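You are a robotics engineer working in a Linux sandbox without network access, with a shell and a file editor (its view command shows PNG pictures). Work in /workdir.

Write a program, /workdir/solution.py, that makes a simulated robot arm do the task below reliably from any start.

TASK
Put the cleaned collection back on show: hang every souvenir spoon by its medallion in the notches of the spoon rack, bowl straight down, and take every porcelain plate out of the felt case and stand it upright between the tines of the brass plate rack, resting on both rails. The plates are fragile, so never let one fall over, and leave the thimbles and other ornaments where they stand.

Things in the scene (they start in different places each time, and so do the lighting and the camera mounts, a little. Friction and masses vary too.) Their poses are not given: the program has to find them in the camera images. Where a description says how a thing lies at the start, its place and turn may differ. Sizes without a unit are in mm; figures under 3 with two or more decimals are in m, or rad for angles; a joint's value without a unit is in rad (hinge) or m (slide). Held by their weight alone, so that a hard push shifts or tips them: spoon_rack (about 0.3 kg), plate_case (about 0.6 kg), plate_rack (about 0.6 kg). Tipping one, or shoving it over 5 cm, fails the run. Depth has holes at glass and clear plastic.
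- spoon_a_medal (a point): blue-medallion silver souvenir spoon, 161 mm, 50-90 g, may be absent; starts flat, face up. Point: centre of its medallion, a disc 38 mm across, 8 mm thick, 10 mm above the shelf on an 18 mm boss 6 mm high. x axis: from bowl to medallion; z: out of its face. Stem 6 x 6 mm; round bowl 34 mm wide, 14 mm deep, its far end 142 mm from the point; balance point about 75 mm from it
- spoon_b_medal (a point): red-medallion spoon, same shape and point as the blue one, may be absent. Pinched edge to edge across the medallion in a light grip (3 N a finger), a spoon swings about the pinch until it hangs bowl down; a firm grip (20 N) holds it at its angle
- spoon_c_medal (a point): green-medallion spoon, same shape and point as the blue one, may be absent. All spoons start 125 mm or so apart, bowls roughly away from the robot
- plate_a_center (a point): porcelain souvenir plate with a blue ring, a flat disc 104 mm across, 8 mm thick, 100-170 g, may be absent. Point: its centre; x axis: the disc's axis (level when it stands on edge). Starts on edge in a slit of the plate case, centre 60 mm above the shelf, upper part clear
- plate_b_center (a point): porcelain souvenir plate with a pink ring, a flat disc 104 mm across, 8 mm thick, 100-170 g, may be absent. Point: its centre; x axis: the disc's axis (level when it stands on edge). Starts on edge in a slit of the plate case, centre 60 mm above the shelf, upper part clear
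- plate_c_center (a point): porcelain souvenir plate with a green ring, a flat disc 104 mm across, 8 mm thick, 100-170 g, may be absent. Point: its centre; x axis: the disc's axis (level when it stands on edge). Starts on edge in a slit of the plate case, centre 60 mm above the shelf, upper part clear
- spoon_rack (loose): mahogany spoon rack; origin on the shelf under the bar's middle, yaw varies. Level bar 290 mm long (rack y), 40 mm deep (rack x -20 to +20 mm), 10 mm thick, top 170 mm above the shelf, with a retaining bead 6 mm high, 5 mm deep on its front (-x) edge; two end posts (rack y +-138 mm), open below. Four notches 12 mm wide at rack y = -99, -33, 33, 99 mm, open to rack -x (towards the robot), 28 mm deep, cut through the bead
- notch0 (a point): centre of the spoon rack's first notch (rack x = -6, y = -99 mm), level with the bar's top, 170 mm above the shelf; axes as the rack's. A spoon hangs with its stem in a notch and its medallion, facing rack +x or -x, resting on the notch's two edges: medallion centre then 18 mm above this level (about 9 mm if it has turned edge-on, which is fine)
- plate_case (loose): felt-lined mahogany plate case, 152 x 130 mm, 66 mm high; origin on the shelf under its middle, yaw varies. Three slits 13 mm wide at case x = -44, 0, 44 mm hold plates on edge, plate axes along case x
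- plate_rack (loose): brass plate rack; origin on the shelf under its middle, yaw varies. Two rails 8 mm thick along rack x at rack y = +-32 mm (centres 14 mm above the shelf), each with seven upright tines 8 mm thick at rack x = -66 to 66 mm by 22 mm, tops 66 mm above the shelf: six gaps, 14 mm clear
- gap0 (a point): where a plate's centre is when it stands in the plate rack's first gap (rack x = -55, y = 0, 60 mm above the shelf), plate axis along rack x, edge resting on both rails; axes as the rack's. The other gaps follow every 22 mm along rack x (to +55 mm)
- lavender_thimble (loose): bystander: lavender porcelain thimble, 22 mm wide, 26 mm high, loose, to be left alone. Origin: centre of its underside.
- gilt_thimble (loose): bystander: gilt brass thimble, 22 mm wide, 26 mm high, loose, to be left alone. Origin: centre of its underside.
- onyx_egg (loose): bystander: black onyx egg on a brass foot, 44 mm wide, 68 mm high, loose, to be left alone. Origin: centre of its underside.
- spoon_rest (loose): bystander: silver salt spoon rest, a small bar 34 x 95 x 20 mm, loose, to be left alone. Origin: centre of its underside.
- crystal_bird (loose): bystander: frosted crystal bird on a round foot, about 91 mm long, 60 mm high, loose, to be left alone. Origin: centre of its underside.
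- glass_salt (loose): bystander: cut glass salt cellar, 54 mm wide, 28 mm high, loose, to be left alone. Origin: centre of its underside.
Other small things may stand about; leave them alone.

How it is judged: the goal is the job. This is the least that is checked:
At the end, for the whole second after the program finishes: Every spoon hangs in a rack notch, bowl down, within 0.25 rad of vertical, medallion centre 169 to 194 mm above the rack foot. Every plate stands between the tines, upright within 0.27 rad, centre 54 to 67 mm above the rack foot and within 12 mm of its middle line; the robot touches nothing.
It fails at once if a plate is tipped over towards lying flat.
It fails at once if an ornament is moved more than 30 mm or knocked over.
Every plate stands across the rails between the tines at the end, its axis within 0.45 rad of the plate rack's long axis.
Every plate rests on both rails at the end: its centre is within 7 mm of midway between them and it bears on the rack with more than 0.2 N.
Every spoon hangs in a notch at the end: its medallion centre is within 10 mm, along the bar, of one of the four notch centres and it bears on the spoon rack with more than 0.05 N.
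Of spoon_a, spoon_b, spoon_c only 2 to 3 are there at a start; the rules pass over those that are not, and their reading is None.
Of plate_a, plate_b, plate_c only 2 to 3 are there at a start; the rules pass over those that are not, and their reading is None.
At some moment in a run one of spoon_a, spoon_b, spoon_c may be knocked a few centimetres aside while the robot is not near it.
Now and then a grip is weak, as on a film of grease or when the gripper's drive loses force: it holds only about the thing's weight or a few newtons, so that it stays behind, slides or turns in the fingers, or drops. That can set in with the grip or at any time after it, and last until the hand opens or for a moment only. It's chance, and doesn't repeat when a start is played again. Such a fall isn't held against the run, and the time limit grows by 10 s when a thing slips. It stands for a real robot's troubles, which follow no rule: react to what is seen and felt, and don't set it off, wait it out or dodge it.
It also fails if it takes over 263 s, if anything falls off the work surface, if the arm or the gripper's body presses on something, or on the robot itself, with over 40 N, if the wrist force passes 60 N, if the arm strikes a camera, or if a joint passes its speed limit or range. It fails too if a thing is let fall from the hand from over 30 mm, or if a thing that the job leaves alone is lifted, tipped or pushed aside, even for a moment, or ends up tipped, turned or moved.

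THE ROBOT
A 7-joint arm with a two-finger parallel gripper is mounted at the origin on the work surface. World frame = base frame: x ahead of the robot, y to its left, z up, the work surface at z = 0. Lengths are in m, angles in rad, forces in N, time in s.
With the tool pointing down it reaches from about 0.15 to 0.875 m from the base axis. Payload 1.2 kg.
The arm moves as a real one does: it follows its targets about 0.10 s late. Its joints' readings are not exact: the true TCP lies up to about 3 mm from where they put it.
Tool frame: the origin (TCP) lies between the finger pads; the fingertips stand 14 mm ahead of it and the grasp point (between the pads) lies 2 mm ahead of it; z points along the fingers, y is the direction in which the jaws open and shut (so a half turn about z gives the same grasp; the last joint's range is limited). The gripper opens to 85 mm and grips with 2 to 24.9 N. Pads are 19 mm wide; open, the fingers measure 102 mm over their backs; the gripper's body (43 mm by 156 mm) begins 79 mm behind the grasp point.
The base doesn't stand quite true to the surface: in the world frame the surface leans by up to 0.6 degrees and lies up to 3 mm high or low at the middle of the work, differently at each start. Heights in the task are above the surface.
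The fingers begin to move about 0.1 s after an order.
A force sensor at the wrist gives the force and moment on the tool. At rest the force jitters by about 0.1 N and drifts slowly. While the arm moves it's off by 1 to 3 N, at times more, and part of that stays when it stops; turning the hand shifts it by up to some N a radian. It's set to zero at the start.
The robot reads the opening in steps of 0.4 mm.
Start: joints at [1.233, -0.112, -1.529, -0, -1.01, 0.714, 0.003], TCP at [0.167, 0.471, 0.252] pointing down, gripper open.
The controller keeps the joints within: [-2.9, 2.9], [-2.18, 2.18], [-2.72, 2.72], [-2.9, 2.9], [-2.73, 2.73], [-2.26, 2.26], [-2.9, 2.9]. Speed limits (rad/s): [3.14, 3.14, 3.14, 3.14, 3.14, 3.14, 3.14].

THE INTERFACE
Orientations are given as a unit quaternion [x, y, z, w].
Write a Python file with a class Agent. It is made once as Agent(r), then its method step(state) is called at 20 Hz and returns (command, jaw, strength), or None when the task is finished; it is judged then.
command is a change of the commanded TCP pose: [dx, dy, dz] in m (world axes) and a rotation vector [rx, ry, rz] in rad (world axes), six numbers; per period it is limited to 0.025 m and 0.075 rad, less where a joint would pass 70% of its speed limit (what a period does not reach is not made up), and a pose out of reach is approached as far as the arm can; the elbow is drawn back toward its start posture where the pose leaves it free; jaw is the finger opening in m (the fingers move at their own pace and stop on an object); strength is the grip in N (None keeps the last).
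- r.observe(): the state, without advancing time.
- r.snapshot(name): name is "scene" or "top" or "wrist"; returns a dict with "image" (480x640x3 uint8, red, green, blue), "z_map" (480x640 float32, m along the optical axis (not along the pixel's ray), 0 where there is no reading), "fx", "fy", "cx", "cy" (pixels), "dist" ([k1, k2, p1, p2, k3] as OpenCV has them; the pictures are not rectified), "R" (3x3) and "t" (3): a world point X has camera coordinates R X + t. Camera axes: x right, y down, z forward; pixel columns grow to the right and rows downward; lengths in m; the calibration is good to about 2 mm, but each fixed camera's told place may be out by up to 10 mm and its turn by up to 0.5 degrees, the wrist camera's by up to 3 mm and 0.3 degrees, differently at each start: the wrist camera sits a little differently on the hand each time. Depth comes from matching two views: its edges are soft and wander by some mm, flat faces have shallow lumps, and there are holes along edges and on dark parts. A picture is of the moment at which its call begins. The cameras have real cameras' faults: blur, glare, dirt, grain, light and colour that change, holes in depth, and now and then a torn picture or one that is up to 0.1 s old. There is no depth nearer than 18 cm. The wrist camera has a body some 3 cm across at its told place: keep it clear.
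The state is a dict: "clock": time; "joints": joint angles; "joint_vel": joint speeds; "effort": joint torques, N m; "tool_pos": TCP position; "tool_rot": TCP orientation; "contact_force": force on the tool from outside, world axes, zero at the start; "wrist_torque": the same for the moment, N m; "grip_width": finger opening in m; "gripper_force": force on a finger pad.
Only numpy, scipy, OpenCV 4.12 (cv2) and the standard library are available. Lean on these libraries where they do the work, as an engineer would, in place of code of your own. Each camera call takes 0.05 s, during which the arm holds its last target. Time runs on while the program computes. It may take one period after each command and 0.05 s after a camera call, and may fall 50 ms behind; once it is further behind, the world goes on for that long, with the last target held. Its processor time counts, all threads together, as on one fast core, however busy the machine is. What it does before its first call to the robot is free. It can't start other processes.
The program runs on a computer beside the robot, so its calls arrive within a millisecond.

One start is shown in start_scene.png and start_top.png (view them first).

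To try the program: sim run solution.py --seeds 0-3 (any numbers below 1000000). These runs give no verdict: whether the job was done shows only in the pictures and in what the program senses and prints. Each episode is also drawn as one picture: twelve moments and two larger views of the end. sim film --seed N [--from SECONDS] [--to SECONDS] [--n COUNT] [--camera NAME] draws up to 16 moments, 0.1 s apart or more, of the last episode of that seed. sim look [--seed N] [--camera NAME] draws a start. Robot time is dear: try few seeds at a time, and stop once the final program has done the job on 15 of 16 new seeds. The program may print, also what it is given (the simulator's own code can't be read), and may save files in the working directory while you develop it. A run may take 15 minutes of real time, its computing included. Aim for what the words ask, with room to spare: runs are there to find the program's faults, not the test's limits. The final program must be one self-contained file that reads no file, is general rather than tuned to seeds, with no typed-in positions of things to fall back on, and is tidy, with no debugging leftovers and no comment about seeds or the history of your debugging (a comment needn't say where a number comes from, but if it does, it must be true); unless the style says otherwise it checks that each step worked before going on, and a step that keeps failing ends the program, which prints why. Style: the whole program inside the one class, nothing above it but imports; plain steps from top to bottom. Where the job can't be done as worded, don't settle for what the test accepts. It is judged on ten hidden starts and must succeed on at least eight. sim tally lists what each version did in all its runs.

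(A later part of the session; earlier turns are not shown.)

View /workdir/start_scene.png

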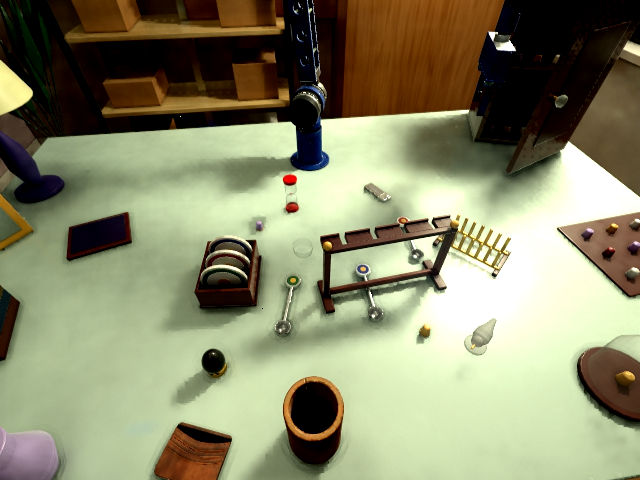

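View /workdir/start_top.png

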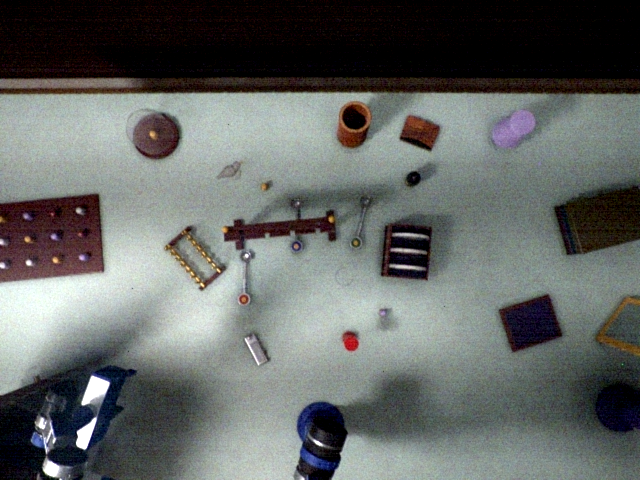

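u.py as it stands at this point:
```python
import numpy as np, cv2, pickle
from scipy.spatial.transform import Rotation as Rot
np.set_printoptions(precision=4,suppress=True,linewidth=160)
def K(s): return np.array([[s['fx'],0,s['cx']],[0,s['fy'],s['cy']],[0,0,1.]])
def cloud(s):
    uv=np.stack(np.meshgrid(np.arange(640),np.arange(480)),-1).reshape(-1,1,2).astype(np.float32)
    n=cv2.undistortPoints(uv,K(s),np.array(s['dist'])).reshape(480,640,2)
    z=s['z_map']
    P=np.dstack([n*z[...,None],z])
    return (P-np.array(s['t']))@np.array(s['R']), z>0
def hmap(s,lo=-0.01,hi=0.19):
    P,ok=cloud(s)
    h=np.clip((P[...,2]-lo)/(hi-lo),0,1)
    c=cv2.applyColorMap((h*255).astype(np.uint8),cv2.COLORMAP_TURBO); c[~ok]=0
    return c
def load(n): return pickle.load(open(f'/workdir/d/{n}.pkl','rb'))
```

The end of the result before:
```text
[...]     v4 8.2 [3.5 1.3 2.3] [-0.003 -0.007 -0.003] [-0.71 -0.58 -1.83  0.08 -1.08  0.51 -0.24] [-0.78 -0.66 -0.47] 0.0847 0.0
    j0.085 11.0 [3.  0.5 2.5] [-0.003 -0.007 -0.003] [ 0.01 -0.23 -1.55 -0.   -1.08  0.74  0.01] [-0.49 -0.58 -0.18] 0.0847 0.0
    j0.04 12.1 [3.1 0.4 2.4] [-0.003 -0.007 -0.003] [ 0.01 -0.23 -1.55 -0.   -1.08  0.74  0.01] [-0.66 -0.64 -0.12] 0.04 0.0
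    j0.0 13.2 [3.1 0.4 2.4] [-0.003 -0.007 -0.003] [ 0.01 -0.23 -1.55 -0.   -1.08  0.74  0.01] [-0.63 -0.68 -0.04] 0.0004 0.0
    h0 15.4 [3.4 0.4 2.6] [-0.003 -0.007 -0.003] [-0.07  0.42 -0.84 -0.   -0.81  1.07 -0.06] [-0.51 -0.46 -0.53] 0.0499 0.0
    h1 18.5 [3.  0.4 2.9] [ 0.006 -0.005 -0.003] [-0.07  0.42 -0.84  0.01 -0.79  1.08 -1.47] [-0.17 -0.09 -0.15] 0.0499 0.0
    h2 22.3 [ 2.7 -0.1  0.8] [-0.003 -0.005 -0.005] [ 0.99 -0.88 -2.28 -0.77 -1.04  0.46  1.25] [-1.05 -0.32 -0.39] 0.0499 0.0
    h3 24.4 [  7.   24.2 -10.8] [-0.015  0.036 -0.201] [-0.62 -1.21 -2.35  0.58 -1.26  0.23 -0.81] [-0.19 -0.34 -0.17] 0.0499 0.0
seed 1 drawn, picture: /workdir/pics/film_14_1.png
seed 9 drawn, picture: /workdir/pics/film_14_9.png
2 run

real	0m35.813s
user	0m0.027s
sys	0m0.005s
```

```bash
cd /workdir; python3 -c "
from u import *
for k in (1,9):
  d=load(f'sv{k}')
  cv2.imwrite(f'pics/a{k}.png',np.vstack([np.hstack([d[n][0]['image'][...,::-1],hmap(d[n][0])]) for n in ('v0','v2','v4')]))
  for n in ('v0','v4','j0.0'):
    s=d[n][0]; st=s['st'];Rt=Rot.from_quat(st['tool_rot']).as_matrix()
    print('cam in tool',Rt.T@(-np.array(s['R']).T@s['t']-st['tool_pos']),Rot.from_matrix(Rt.T@np.array(s['R']).T).as_rotvec())
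d=load('sv1')
def crop(s,h=70):
    c=cv2.projectPoints(np.array([s['st']['tool_pos']+[0,0,0.08]]),cv2.Rodrigues(np.array(s['R']))[0],np.array(s['t']),K(s),np.array(s['dist']))[0].ravel()
    return cv2.resize(cv2.getRectSubPix(s['image'],(2*h,2*h),tuple(c))[...,::-1],(520,520),interpolation=cv2.INTER_CUBIC)
cv2.imwrite('pics/b.png',np.vstack([np.hstack([crop(d[n][i],(120,80)[i]) for n in ('h0','h1','h2')]) for i in (0,1)]+[np.hstack([cv2.resize(d[n][0]['image'][...,::-1],(520,390)) for n in ('j0.085','j0.04','j0.0')])]))
"
```

View /workdir/pics/a1.png

View /workdir/pics/a9.png

View /workdir/pics/b.png

```text
cam in tool [-0.0794 -0.0187 -0.1375] [-0.2311  0.2334 -1.5565]
cam in tool [-0.0793 -0.0183 -0.1375] [-0.2315  0.2328 -1.5573]
cam in tool [-0.0793 -0.0183 -0.1375] [-0.2312  0.2333 -1.5575]
cam in tool [-0.0793 -0.0184 -0.1375] [-0.2312  0.2333 -1.5572]
cam in tool [-0.0793 -0.0182 -0.1375] [-0.2315  0.2328 -1.5575]
cam in tool [-0.0793 -0.0183 -0.1375] [-0.2312  0.2333 -1.5575]
```

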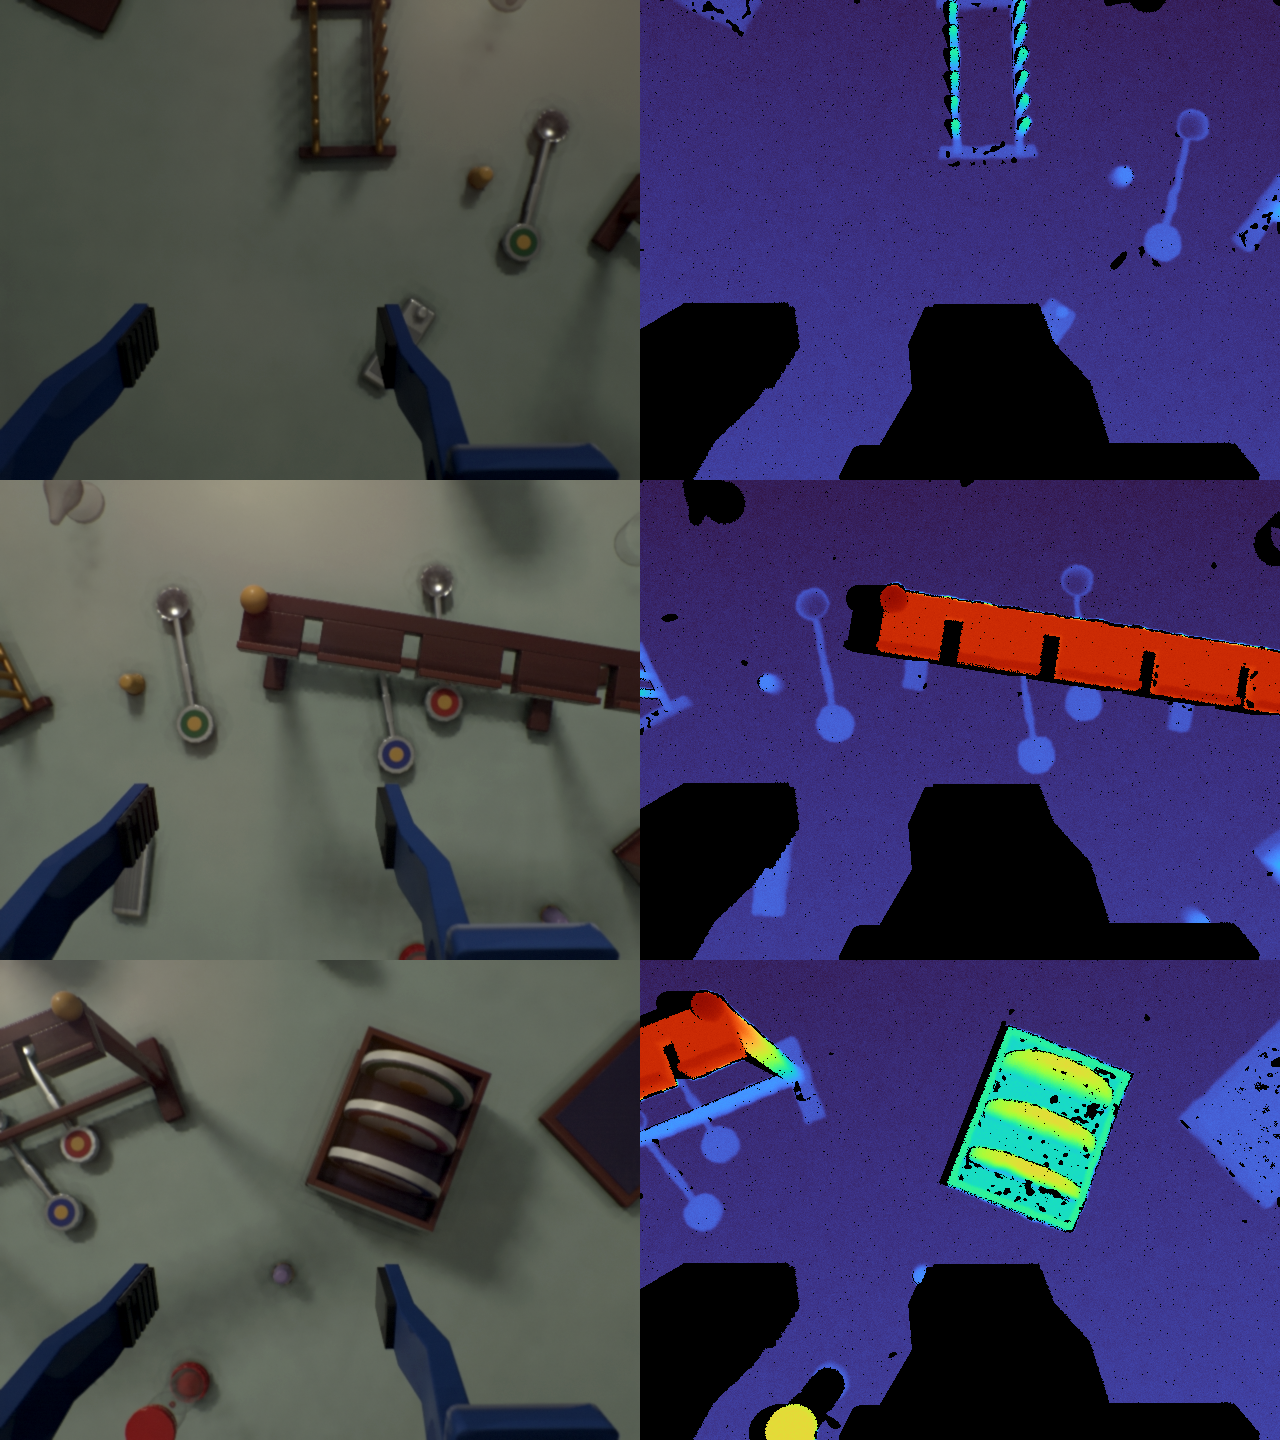

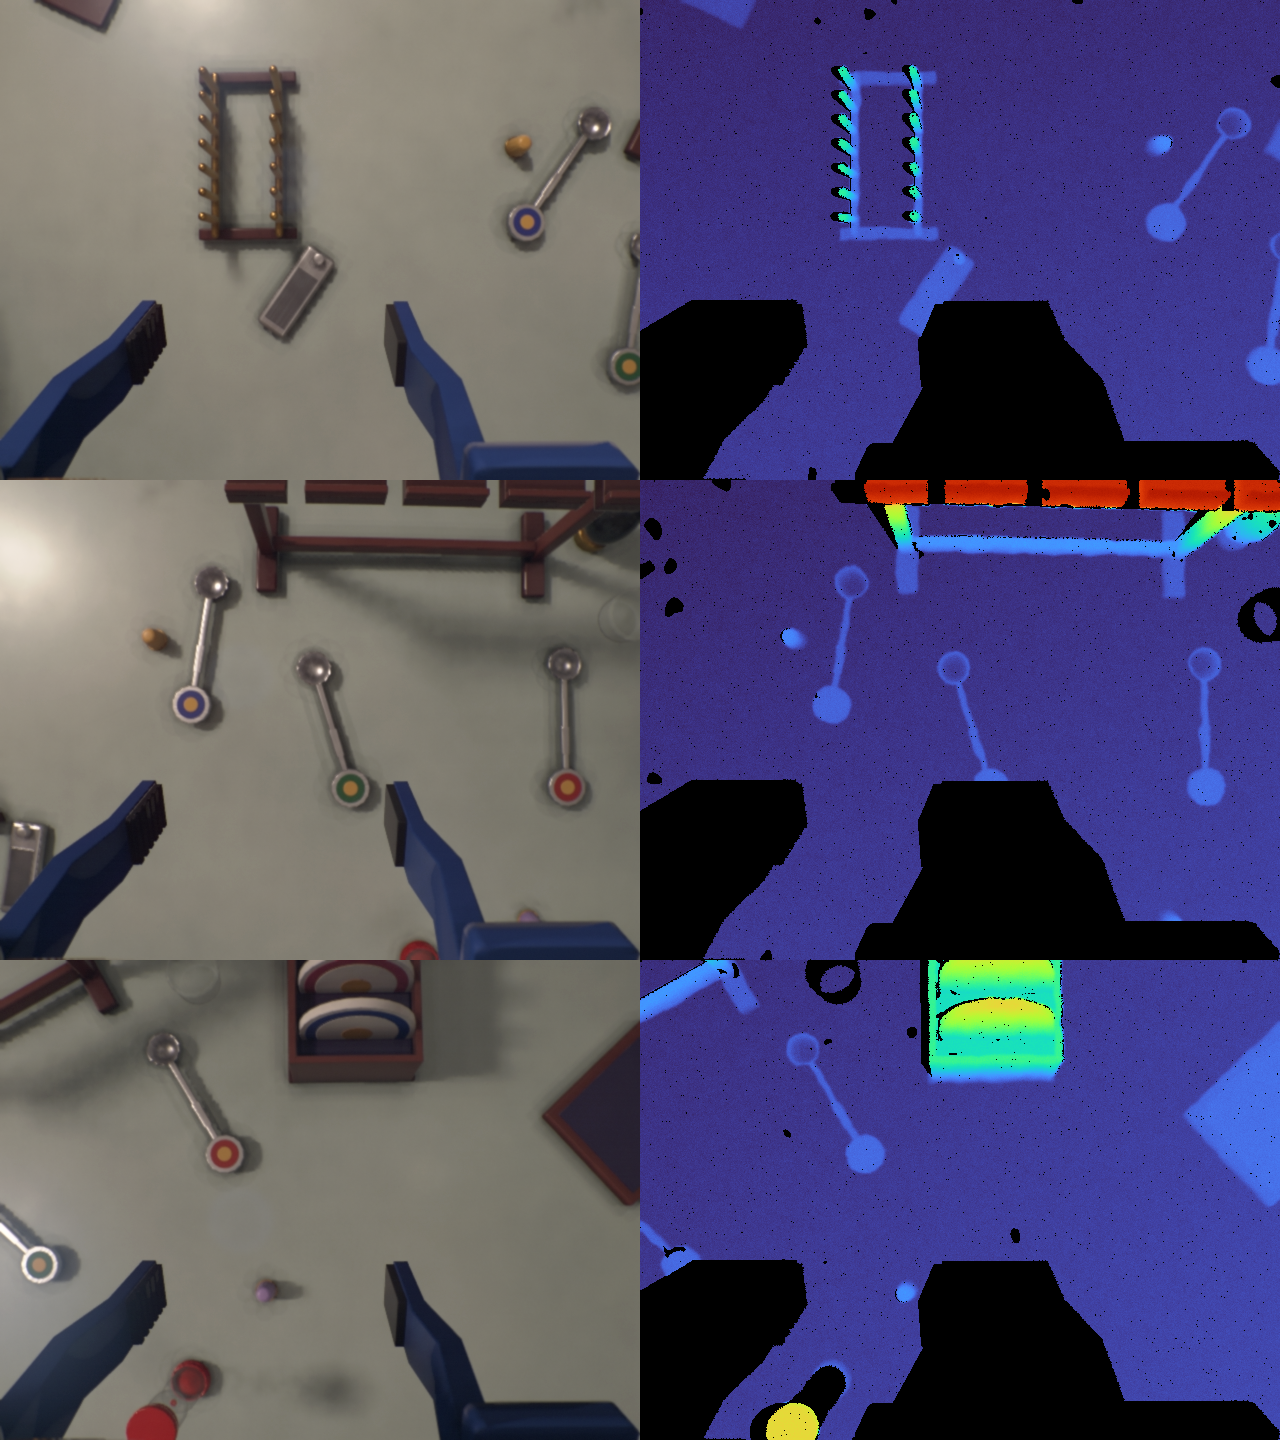

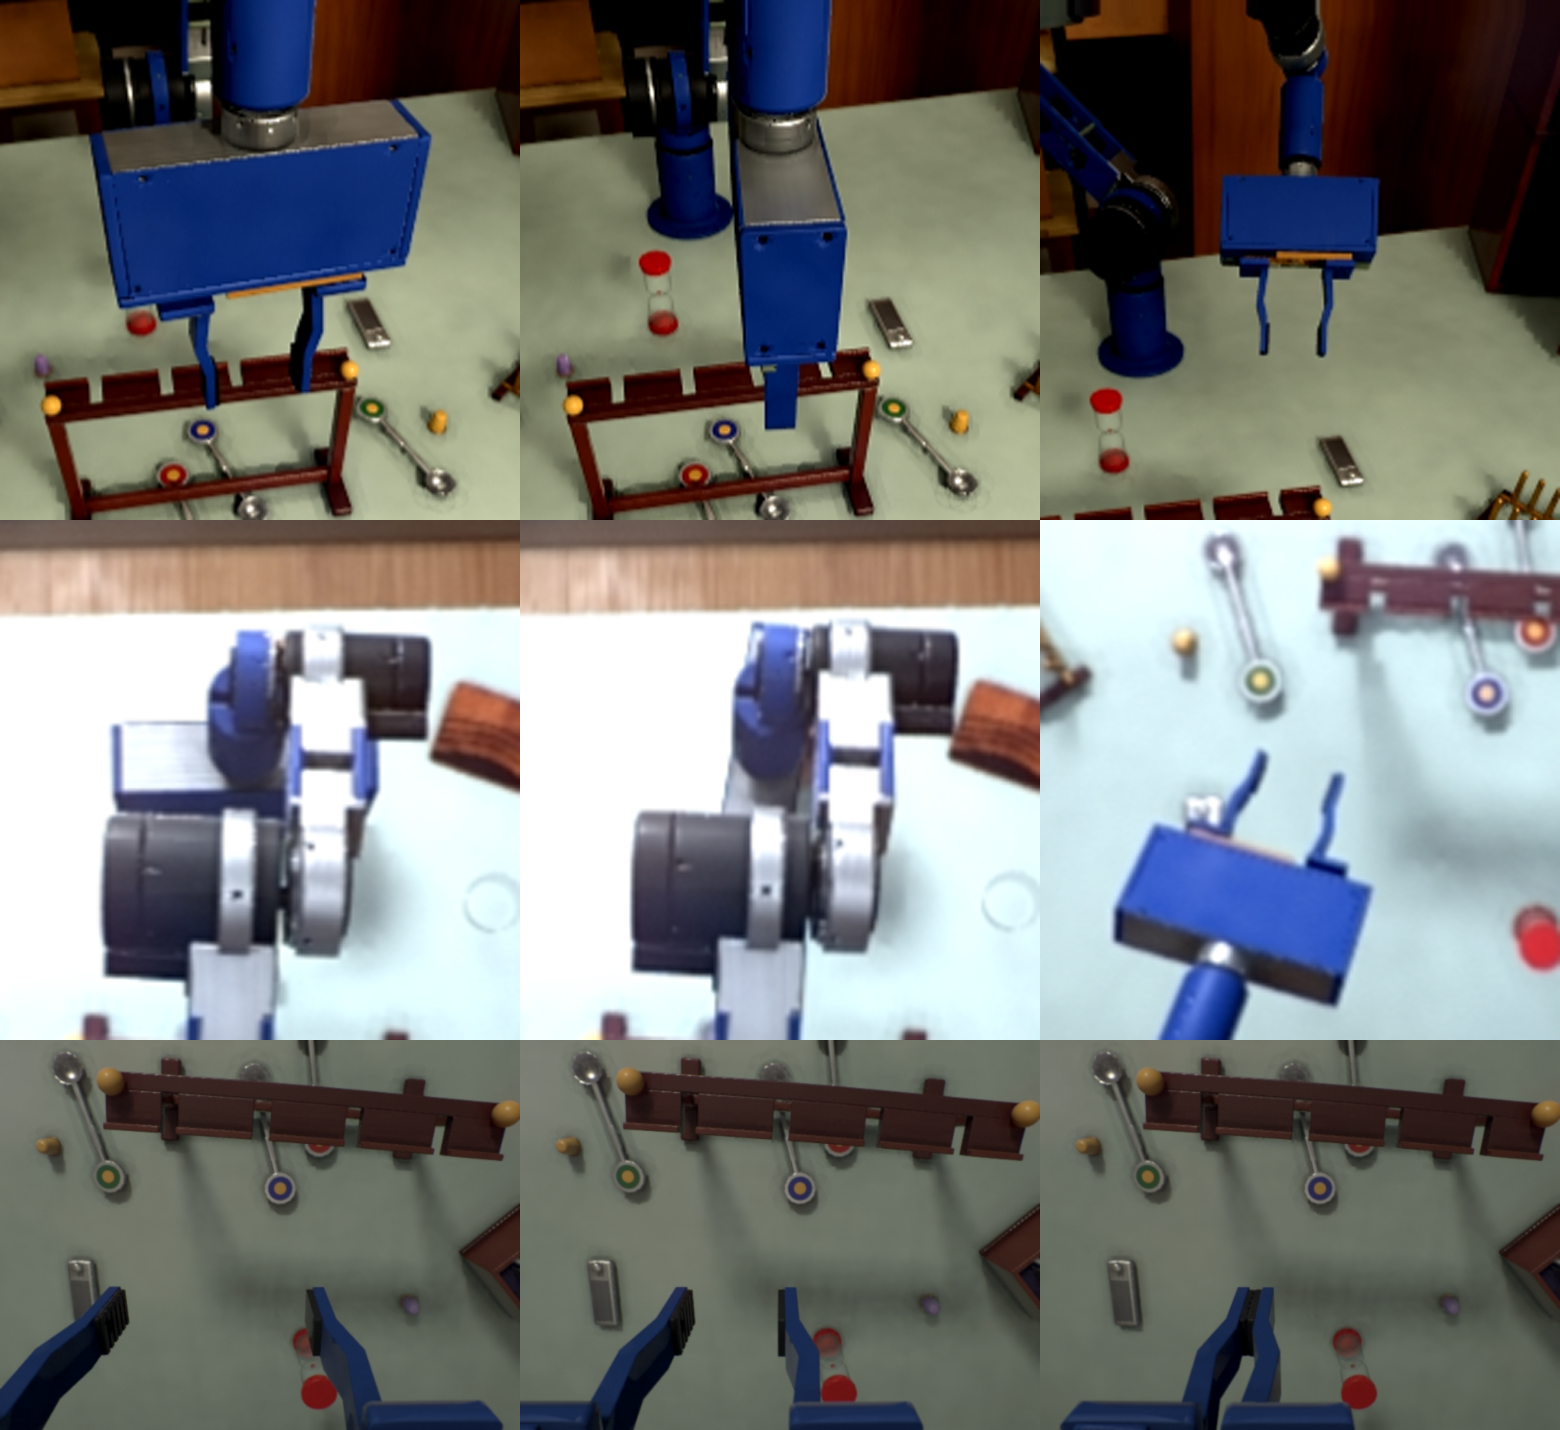

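```bash
cd /workdir; cat > fk.py <<'E'
from u import *
from scipy.optimize import least_squares
L=load('sv1')['log']
for l in L[:6]: print(l[0]['clock'],l[0]['tool_pos'],l[1])
L=L[::4]
Q=np.array([l[0]['joints'] for l in L]);P=np.array([l[0]['tool_pos'] for l in L]);R=Rot.from_quat([l[0]['tool_rot'] for l in L])
import itertools
best=[]
for sg in itertools.product([1,-1],repeat=6):
    ax=np.array([[0,0,1],[0,sg[0],0],[0,sg[1],0],[0,0,sg[2]],[0,sg[3],0],[0,sg[4],0],[0,0,sg[5]]],float)
    M=Rot.identity(len(Q)); Ms=[]
    for i in range(7): M=M*Rot.from_rotvec(Q[:,i:i+1]*ax[i]); Ms.append(M)
    E=M.inv()*R; best.append(((E*E.mean().inv()).magnitude().max(),sg,E.mean().as_rotvec(),Ms))
best.sort(key=lambda x:x[0]); print([b[:3] for b in best[:2]])
Ms=best[0][3]
A=np.concatenate([m.as_matrix() for m in Ms],2).reshape(-1,21)
x=np.linalg.lstsq(A,P.ravel(),rcond=1e-6)[0]; print(x.reshape(7,3),np.abs(A@x-P.ravel()).max())
E
python3 fk.py
cat > m1.py <<'E'
from u import *
def plane(P,ok):
    X=P[ok&(abs(P[...,2])<0.015)][::7]
    m=np.ones(len(X),bool)
    for i in range(6):
        A=np.c_[X[:,:2],np.ones(len(X))]; c=np.linalg.lstsq(A[m],X[m,2],rcond=None)[0]; r=X[:,2]-A@c; m=abs(r)<2.5*r[m].std()
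    return c,r[m].std()
def scat(a,b,ra,rb,sc=4):
    im=np.full((int((rb[1]-rb[0])*sc),int((ra[1]-ra[0])*sc),3),255,np.uint8)
    for g in range(-200,250,10):
        col=(200,200,255) if g%50 else (100,100,255)
        cv2.line(im,(int((g-ra[0])*sc),0),(int((g-ra[0])*sc),9999),col); cv2.line(im,(0,int((rb[1]-g)*sc)),(9999,int((rb[1]-g)*sc)),col)
    u=((a*1e3-ra[0])*sc).astype(int);v=((rb[1]-b*1e3)*sc).astype(int);m=(u>=0)&(v>=0)&(u<im.shape[1])&(v<im.shape[0]); im[v[m],u[m]]=0
    return im
if __name__=='__main__':
  for k in (9,1):
    d=load(f'sv{k}');A=[]
    for n in ('v0','v1','v2','v3','v4','j0.085'):
        P,ok=cloud(d[n][0]); c,s=plane(P,ok); print(k,n,c,s,c@[0.45,0,1], np.std((d[n][0]['z_map']-d[n][1]['z_map'])[100:140,20:60]))
        P[...,2]-=P[...,:2]@c[:2]+c[2]; A.append(P[ok])
  X=A[-1]; B=X[(X[:,2]>0.163)&(X[:,2]<0.179)]
  (cx,cy),(w,h),a=cv2.minAreaRect((B[:,:2]*1e3).astype(np.float32)); print(cx,cy,w,h,a)
  a=np.radians(a if w<h else a-90)
  X=np.vstack(A); X=Rot.from_euler('z',-a).apply(X-[cx/1e3,cy/1e3,0]); X=X[(abs(X[:,0])<0.07)&(abs(X[:,1])<0.17)&(X[:,2]>0.004)]
  m=abs(X[:,1])<0.115
  cv2.imwrite('pics/a.png',np.vstack([np.hstack([scat(X[m,0],X[m,2],(-85,85),(0,210)),scat(X[~m,0],X[~m,2],(-85,85),(0,210))]),scat(X[:,1],X[:,2],(-170,170),(0,210))]))
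E
python3 m1.py
```

View /workdir/pics/a.png

```text
0.0 [0.1647 0.469  0.2478] [0.1647 0.469  0.2478]
0.1 [0.1648 0.4691 0.2478] [0.1654 0.4684 0.248 ]
0.15 [0.1648 0.4691 0.2478] [0.1673 0.4668 0.2485]
0.2 [0.1659 0.4688 0.2486] [0.1704 0.4642 0.2492]
0.25 [0.1685 0.4678 0.2501] [0.1746 0.4607 0.2503]
0.3 [0.172  0.4655 0.2517] [0.1796 0.4564 0.2516]
[(np.float64(1.0379391646474912e-15), (1, -1, 1, -1, 1, 1), array([-0.,  0., -0.])), (np.float64(0.690723000760478), (-1, 1, -1, -1, 1, -1), array([ 0.0119,  2.6519, -0.1014]))]
[[-0.      0.0006  0.2065]
 [ 0.      0.0006  0.3672]
 [ 0.      0.0006  0.2292]
 [-0.     -0.0011  0.2292]
 [ 0.     -0.0011  0.1343]
 [ 0.     -0.0011  0.1436]
 [ 0.      0.      0.1436]] 1.1657341758564144e-15
9 v0 [-0.0078 -0.0078  0.0049] 0.0008271976906044601 0.0013772059831752888 0.0478122
9 v1 [-0.0093 -0.0064  0.0044] 0.0008317860999589036 0.00027026546959178603 0.10790423
9 v2 [-0.0096 -0.0056  0.0045] 0.0008298800515767026 0.00022166047272012632 0.16963674
9 v3 [-0.0096 -0.0043  0.0042] 0.0008281495381309024 -0.00012212038507796417 0.06723074
9 v4 [-0.009  -0.0028  0.0042] 0.000822845178828983 0.00010365628448816191 0.044960093
9 j0.085 [-0.0096 -0.0048  0.0049] 0.0008225241726820143 0.0006111111903340204 1.1389642
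1 v0 [-0.014  -0.0057  0.0055] 0.0008301764729689584 -0.0007734170290363681 0.04251821
1 v1 [-0.0155 -0.0027  0.0049] 0.0008366806331748622 -0.002047509594829036 0.11217776
1 v2 [-0.0157 -0.0013  0.0053] 0.0008414717379562512 -0.001769801533431487 0.10877507
1 v3 [-0.0154  0.0009  0.0048] 0.0008423401928798385 -0.0021679073399562864 0.070997834
1 v4 [-0.0141  0.0036  0.005 ] 0.0008309216124449042 -0.001359577890660821 0.079558715
1 j0.085 [-0.0157  0.0003  0.0062] 0.0008223615864395947 -0.0008914494339948547 1.0998614
542.5000610351562 -54.68280029296875 302.58416748046875 42.81729507446289 85.5338134765625
```

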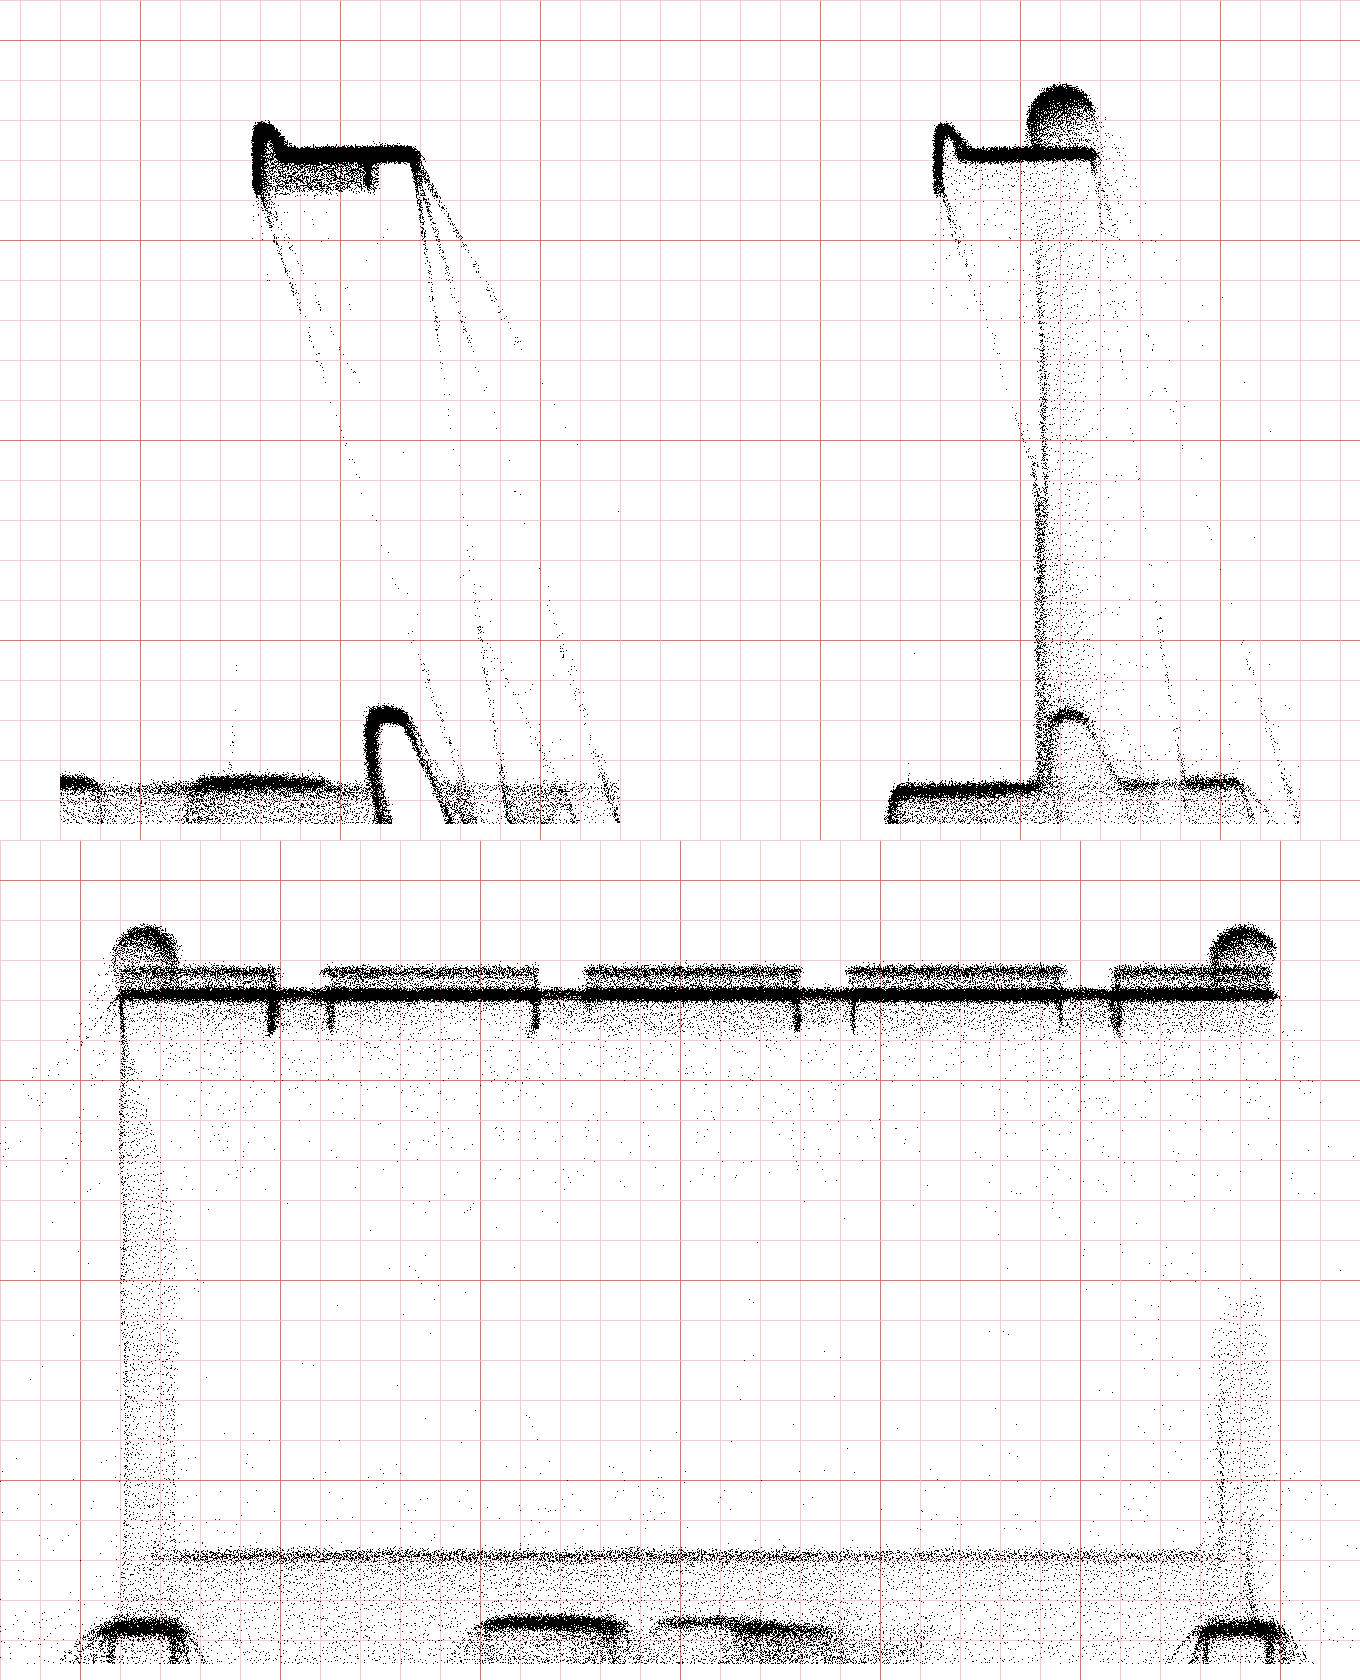

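```bash
cd /workdir; cat > c1.py <<'E'
from u import *
ims=[]
for k in range(12):
    d=load(f'start{k}'); s=d['wrist'][0]
    m=np.all([x['z_map']==0 for x in d['wrist']],0).astype(np.uint8)
    if k==0:
        Rt=Rot.from_quat(d['st']['tool_rot'])
        X=Rt.apply([[-.0095,y,.014] for y in(.051,.0425,-.0425,-.051)])+d['st']['tool_pos']
        print(cv2.projectPoints(X,cv2.Rodrigues(np.array(s['R']))[0],np.array(s['t']),K(s),np.array(s['dist']))[0].reshape(-1,2))
    if k in(0,2,3,5,7,10):
      row=[]
      for x0 in (105,360):
        im=cv2.resize(np.mean([x['image'] for x in d['wrist']],0).astype(np.uint8)[290:350,x0:x0+70,::-1],None,fx=6,fy=6,interpolation=cv2.INTER_NEAREST)
        mm=cv2.resize(m[290:350,x0:x0+70],None,fx=6,fy=6,interpolation=cv2.INTER_NEAREST)
        im[cv2.morphologyEx(mm,cv2.MORPH_GRADIENT,np.ones((2,2)))>0]=(0,0,255); row.append(im)
      ims.append(np.hstack(row))
cv2.imwrite('pics/a.png',np.vstack([np.hstack(ims[i:i+2]) for i in (0,2,4)]))
E
python3 c1.py
cp base.txt probe2.py; cat >> probe2.py <<'E'
    NAME='sw'
    def main(s):
        for i,(r,a) in enumerate([(0.42,0.75),(0.32,0.25),(0.32,-0.25),(0.42,-0.6),(0.56,-0.22),(0.56,0.3)]):
            yield from s.move([r*np.cos(a),r*np.sin(a),0.37],s.ori(a,0.3),v=0.3)
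            yield from s.wait(0.35)
            s.snap(f'v{i}')
E
sim run probe2.py --seeds 0,1,3,5,6,8,10,11 | grep -v '^    v[1-4]'
```

View /workdir/pics/a.png

```text
[[138.3197 298.6174]
 [160.1116 298.7355]
 [382.739  298.9526]
 [405.0018 298.8521]]
seed 0: ran (10.8 s)
  peaks (forces smoothed over 0.04 s; joint_speed as a share of its limit): {'wrist_N': 1.57, 'joint_speed': 0.28}
  printed:
    v0 1.8 [1.4 1.  3.3] [ 0.005 -0.005 -0.004] [ 0.76 -0.53 -1.64 -0.   -1.09  0.63  0.01] [ 0.62  0.   -0.11] 0.0847 0.0
    v5 9.4 [1.2 2.9 4.6] [ 0.004 -0.01   0.   ] [ 0.31 -0.19 -1.41 -0.   -0.94  0.67  0.01] [ 0.65 -0.75  0.47] 0.0847 0.0
seed 1: ran (10.8 s)
  peaks (forces smoothed over 0.04 s; joint_speed as a share of its limit): {'wrist_N': 1.63, 'joint_speed': 0.28}
  printed:
    v0 1.8 [2.1 1.  3.3] [ 0.006 -0.005 -0.005] [ 0.75 -0.52 -1.64 -0.   -1.09  0.63  0.01] [-0.54 -0.04 -0.28] 0.0847 0.0
    v5 9.4 [2.  3.  4.7] [ 0.005 -0.011 -0.001] [ 0.31 -0.19 -1.41 -0.   -0.94  0.66  0.01] [-0.97 -0.03 -0.28] 0.0847 0.0
seed 3: ran (10.85 s, 0.05 s of it while the program computed)
  peaks (forces smoothed over 0.04 s; joint_speed as a share of its limit): {'wrist_N': 1.54, 'joint_speed': 0.29}
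  printed:
    v0 1.8 [0.2 1.6 3.4] [ 0.003 -0.007 -0.001] [ 0.76 -0.53 -1.64 -0.01 -1.1   0.63  0.01] [-0.26 -0.49 -0.17] 0.0847 0.0
    v5 9.4 [0.3 2.9 4.6] [ 0.    -0.011  0.002] [ 0.31 -0.19 -1.41 -0.01 -0.94  0.66  0.01] [-0.48 -0.51 -0.27] 0.0847 0.0
seed 5: ran (10.85 s, 0.05 s of it while the program computed)
  peaks (forces smoothed over 0.04 s; joint_speed as a share of its limit): {'wrist_N': 1.52, 'joint_speed': 0.28}
  printed:
    v0 1.8 [3.1 0.4 3.1] [ 0.004 -0.006 -0.006] [ 0.75 -0.52 -1.64 -0.   -1.09  0.63  0.01] [-0.17 -0.63  0.35] 0.0847 0.0
    v5 9.4 [3.  2.3 4.7] [ 0.002 -0.011 -0.002] [ 0.31 -0.18 -1.41 -0.   -0.94  0.67  0.01] [ 0.36 -0.32  0.13] 0.0847 0.0
seed 6: ran (10.8 s)
  peaks (forces smoothed over 0.04 s; joint_speed as a share of its limit): {'wrist_N': 1.54, 'joint_speed': 0.28}
  printed:
    v0 1.8 [3.1 0.6 3.2] [ 0.004 -0.006 -0.006] [ 0.75 -0.52 -1.64 -0.   -1.09  0.63  0.01] [-0.04 -0.18 -0.17] 0.0847 0.0
    v5 9.4 [3.  2.4 4.7] [ 0.002 -0.011 -0.003] [ 0.31 -0.18 -1.41 -0.01 -0.94  0.67  0.01] [ 0.5  -0.91  0.04] 0.0847 0.0
seed 8: ran (10.8 s)
  peaks (forces smoothed over 0.04 s; joint_speed as a share of its limit): {'wrist_N': 1.54, 'joint_speed': 0.28}
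  printed:
    v0 1.8 [ 2.1 -0.   2.7] [ 0.005 -0.004 -0.005] [ 0.75 -0.53 -1.64 -0.   -1.1   0.63  0.01] [-0.01  0.71 -0.33] 0.0847 0.0
    v5 9.4 [1.6 1.6 2.3] [ 0.003 -0.007 -0.001] [ 0.31 -0.18 -1.41 -0.   -0.94  0.66  0.01] [-0.17  0.82 -0.31] 0.0847 0.0
seed 10: ran (10.85 s, 0.05 s of it while the program computed)
  peaks (forces smoothed over 0.04 s; joint_speed as a share of its limit): {'wrist_N': 1.53, 'joint_speed': 0.28}
  printed:
    v0 1.8 [2.1 0.9 3.2] [ 0.006 -0.005 -0.005] [ 0.75 -0.52 -1.64 -0.   -1.09  0.63  0.01] [0.06 0.25 0.16] 0.0847 0.0
    v5 9.4 [2.  2.8 4.7] [ 0.004 -0.01  -0.001] [ 0.31 -0.18 -1.41 -0.   -0.94  0.67  0.01] [ 0.17 -0.28 -0.28] 0.0847 0.0
seed 11: ran (10.8 s)
  peaks (forces smoothed over 0.04 s; joint_speed as a share of its limit): {'wrist_N': 1.59, 'joint_speed': 0.29}
  printed:
    v0 1.8 [0.4 1.8 3.5] [ 0.003 -0.008 -0.001] [ 0.76 -0.53 -1.64 -0.01 -1.1   0.63  0.01] [-0.3  -0.19  0.1 ] 0.0847 0.0
    v5 9.4 [0.6 2.5 4.7] [ 0.    -0.012  0.001] [ 0.31 -0.19 -1.41 -0.01 -0.94  0.66  0.01] [-0.31  0.29 -0.07] 0.0847 0.0
seed 0 drawn, picture: /workdir/pics/film_22_0.png
seed 1 drawn, picture: /workdir/pics/film_22_1.png
seed 3 drawn, picture: /workdir/pics/film_22_3.png
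seed 5 drawn, picture: /workdir/pics/film_22_5.png
seed 6 drawn, picture: /workdir/pics/film_22_6.png
seed 8 drawn, picture: /workdir/pics/film_22_8.png
seed 10 drawn, picture: /workdir/pics/film_22_10.png
seed 11 drawn, picture: /workdir/pics/film_22_11.png
8 run
```

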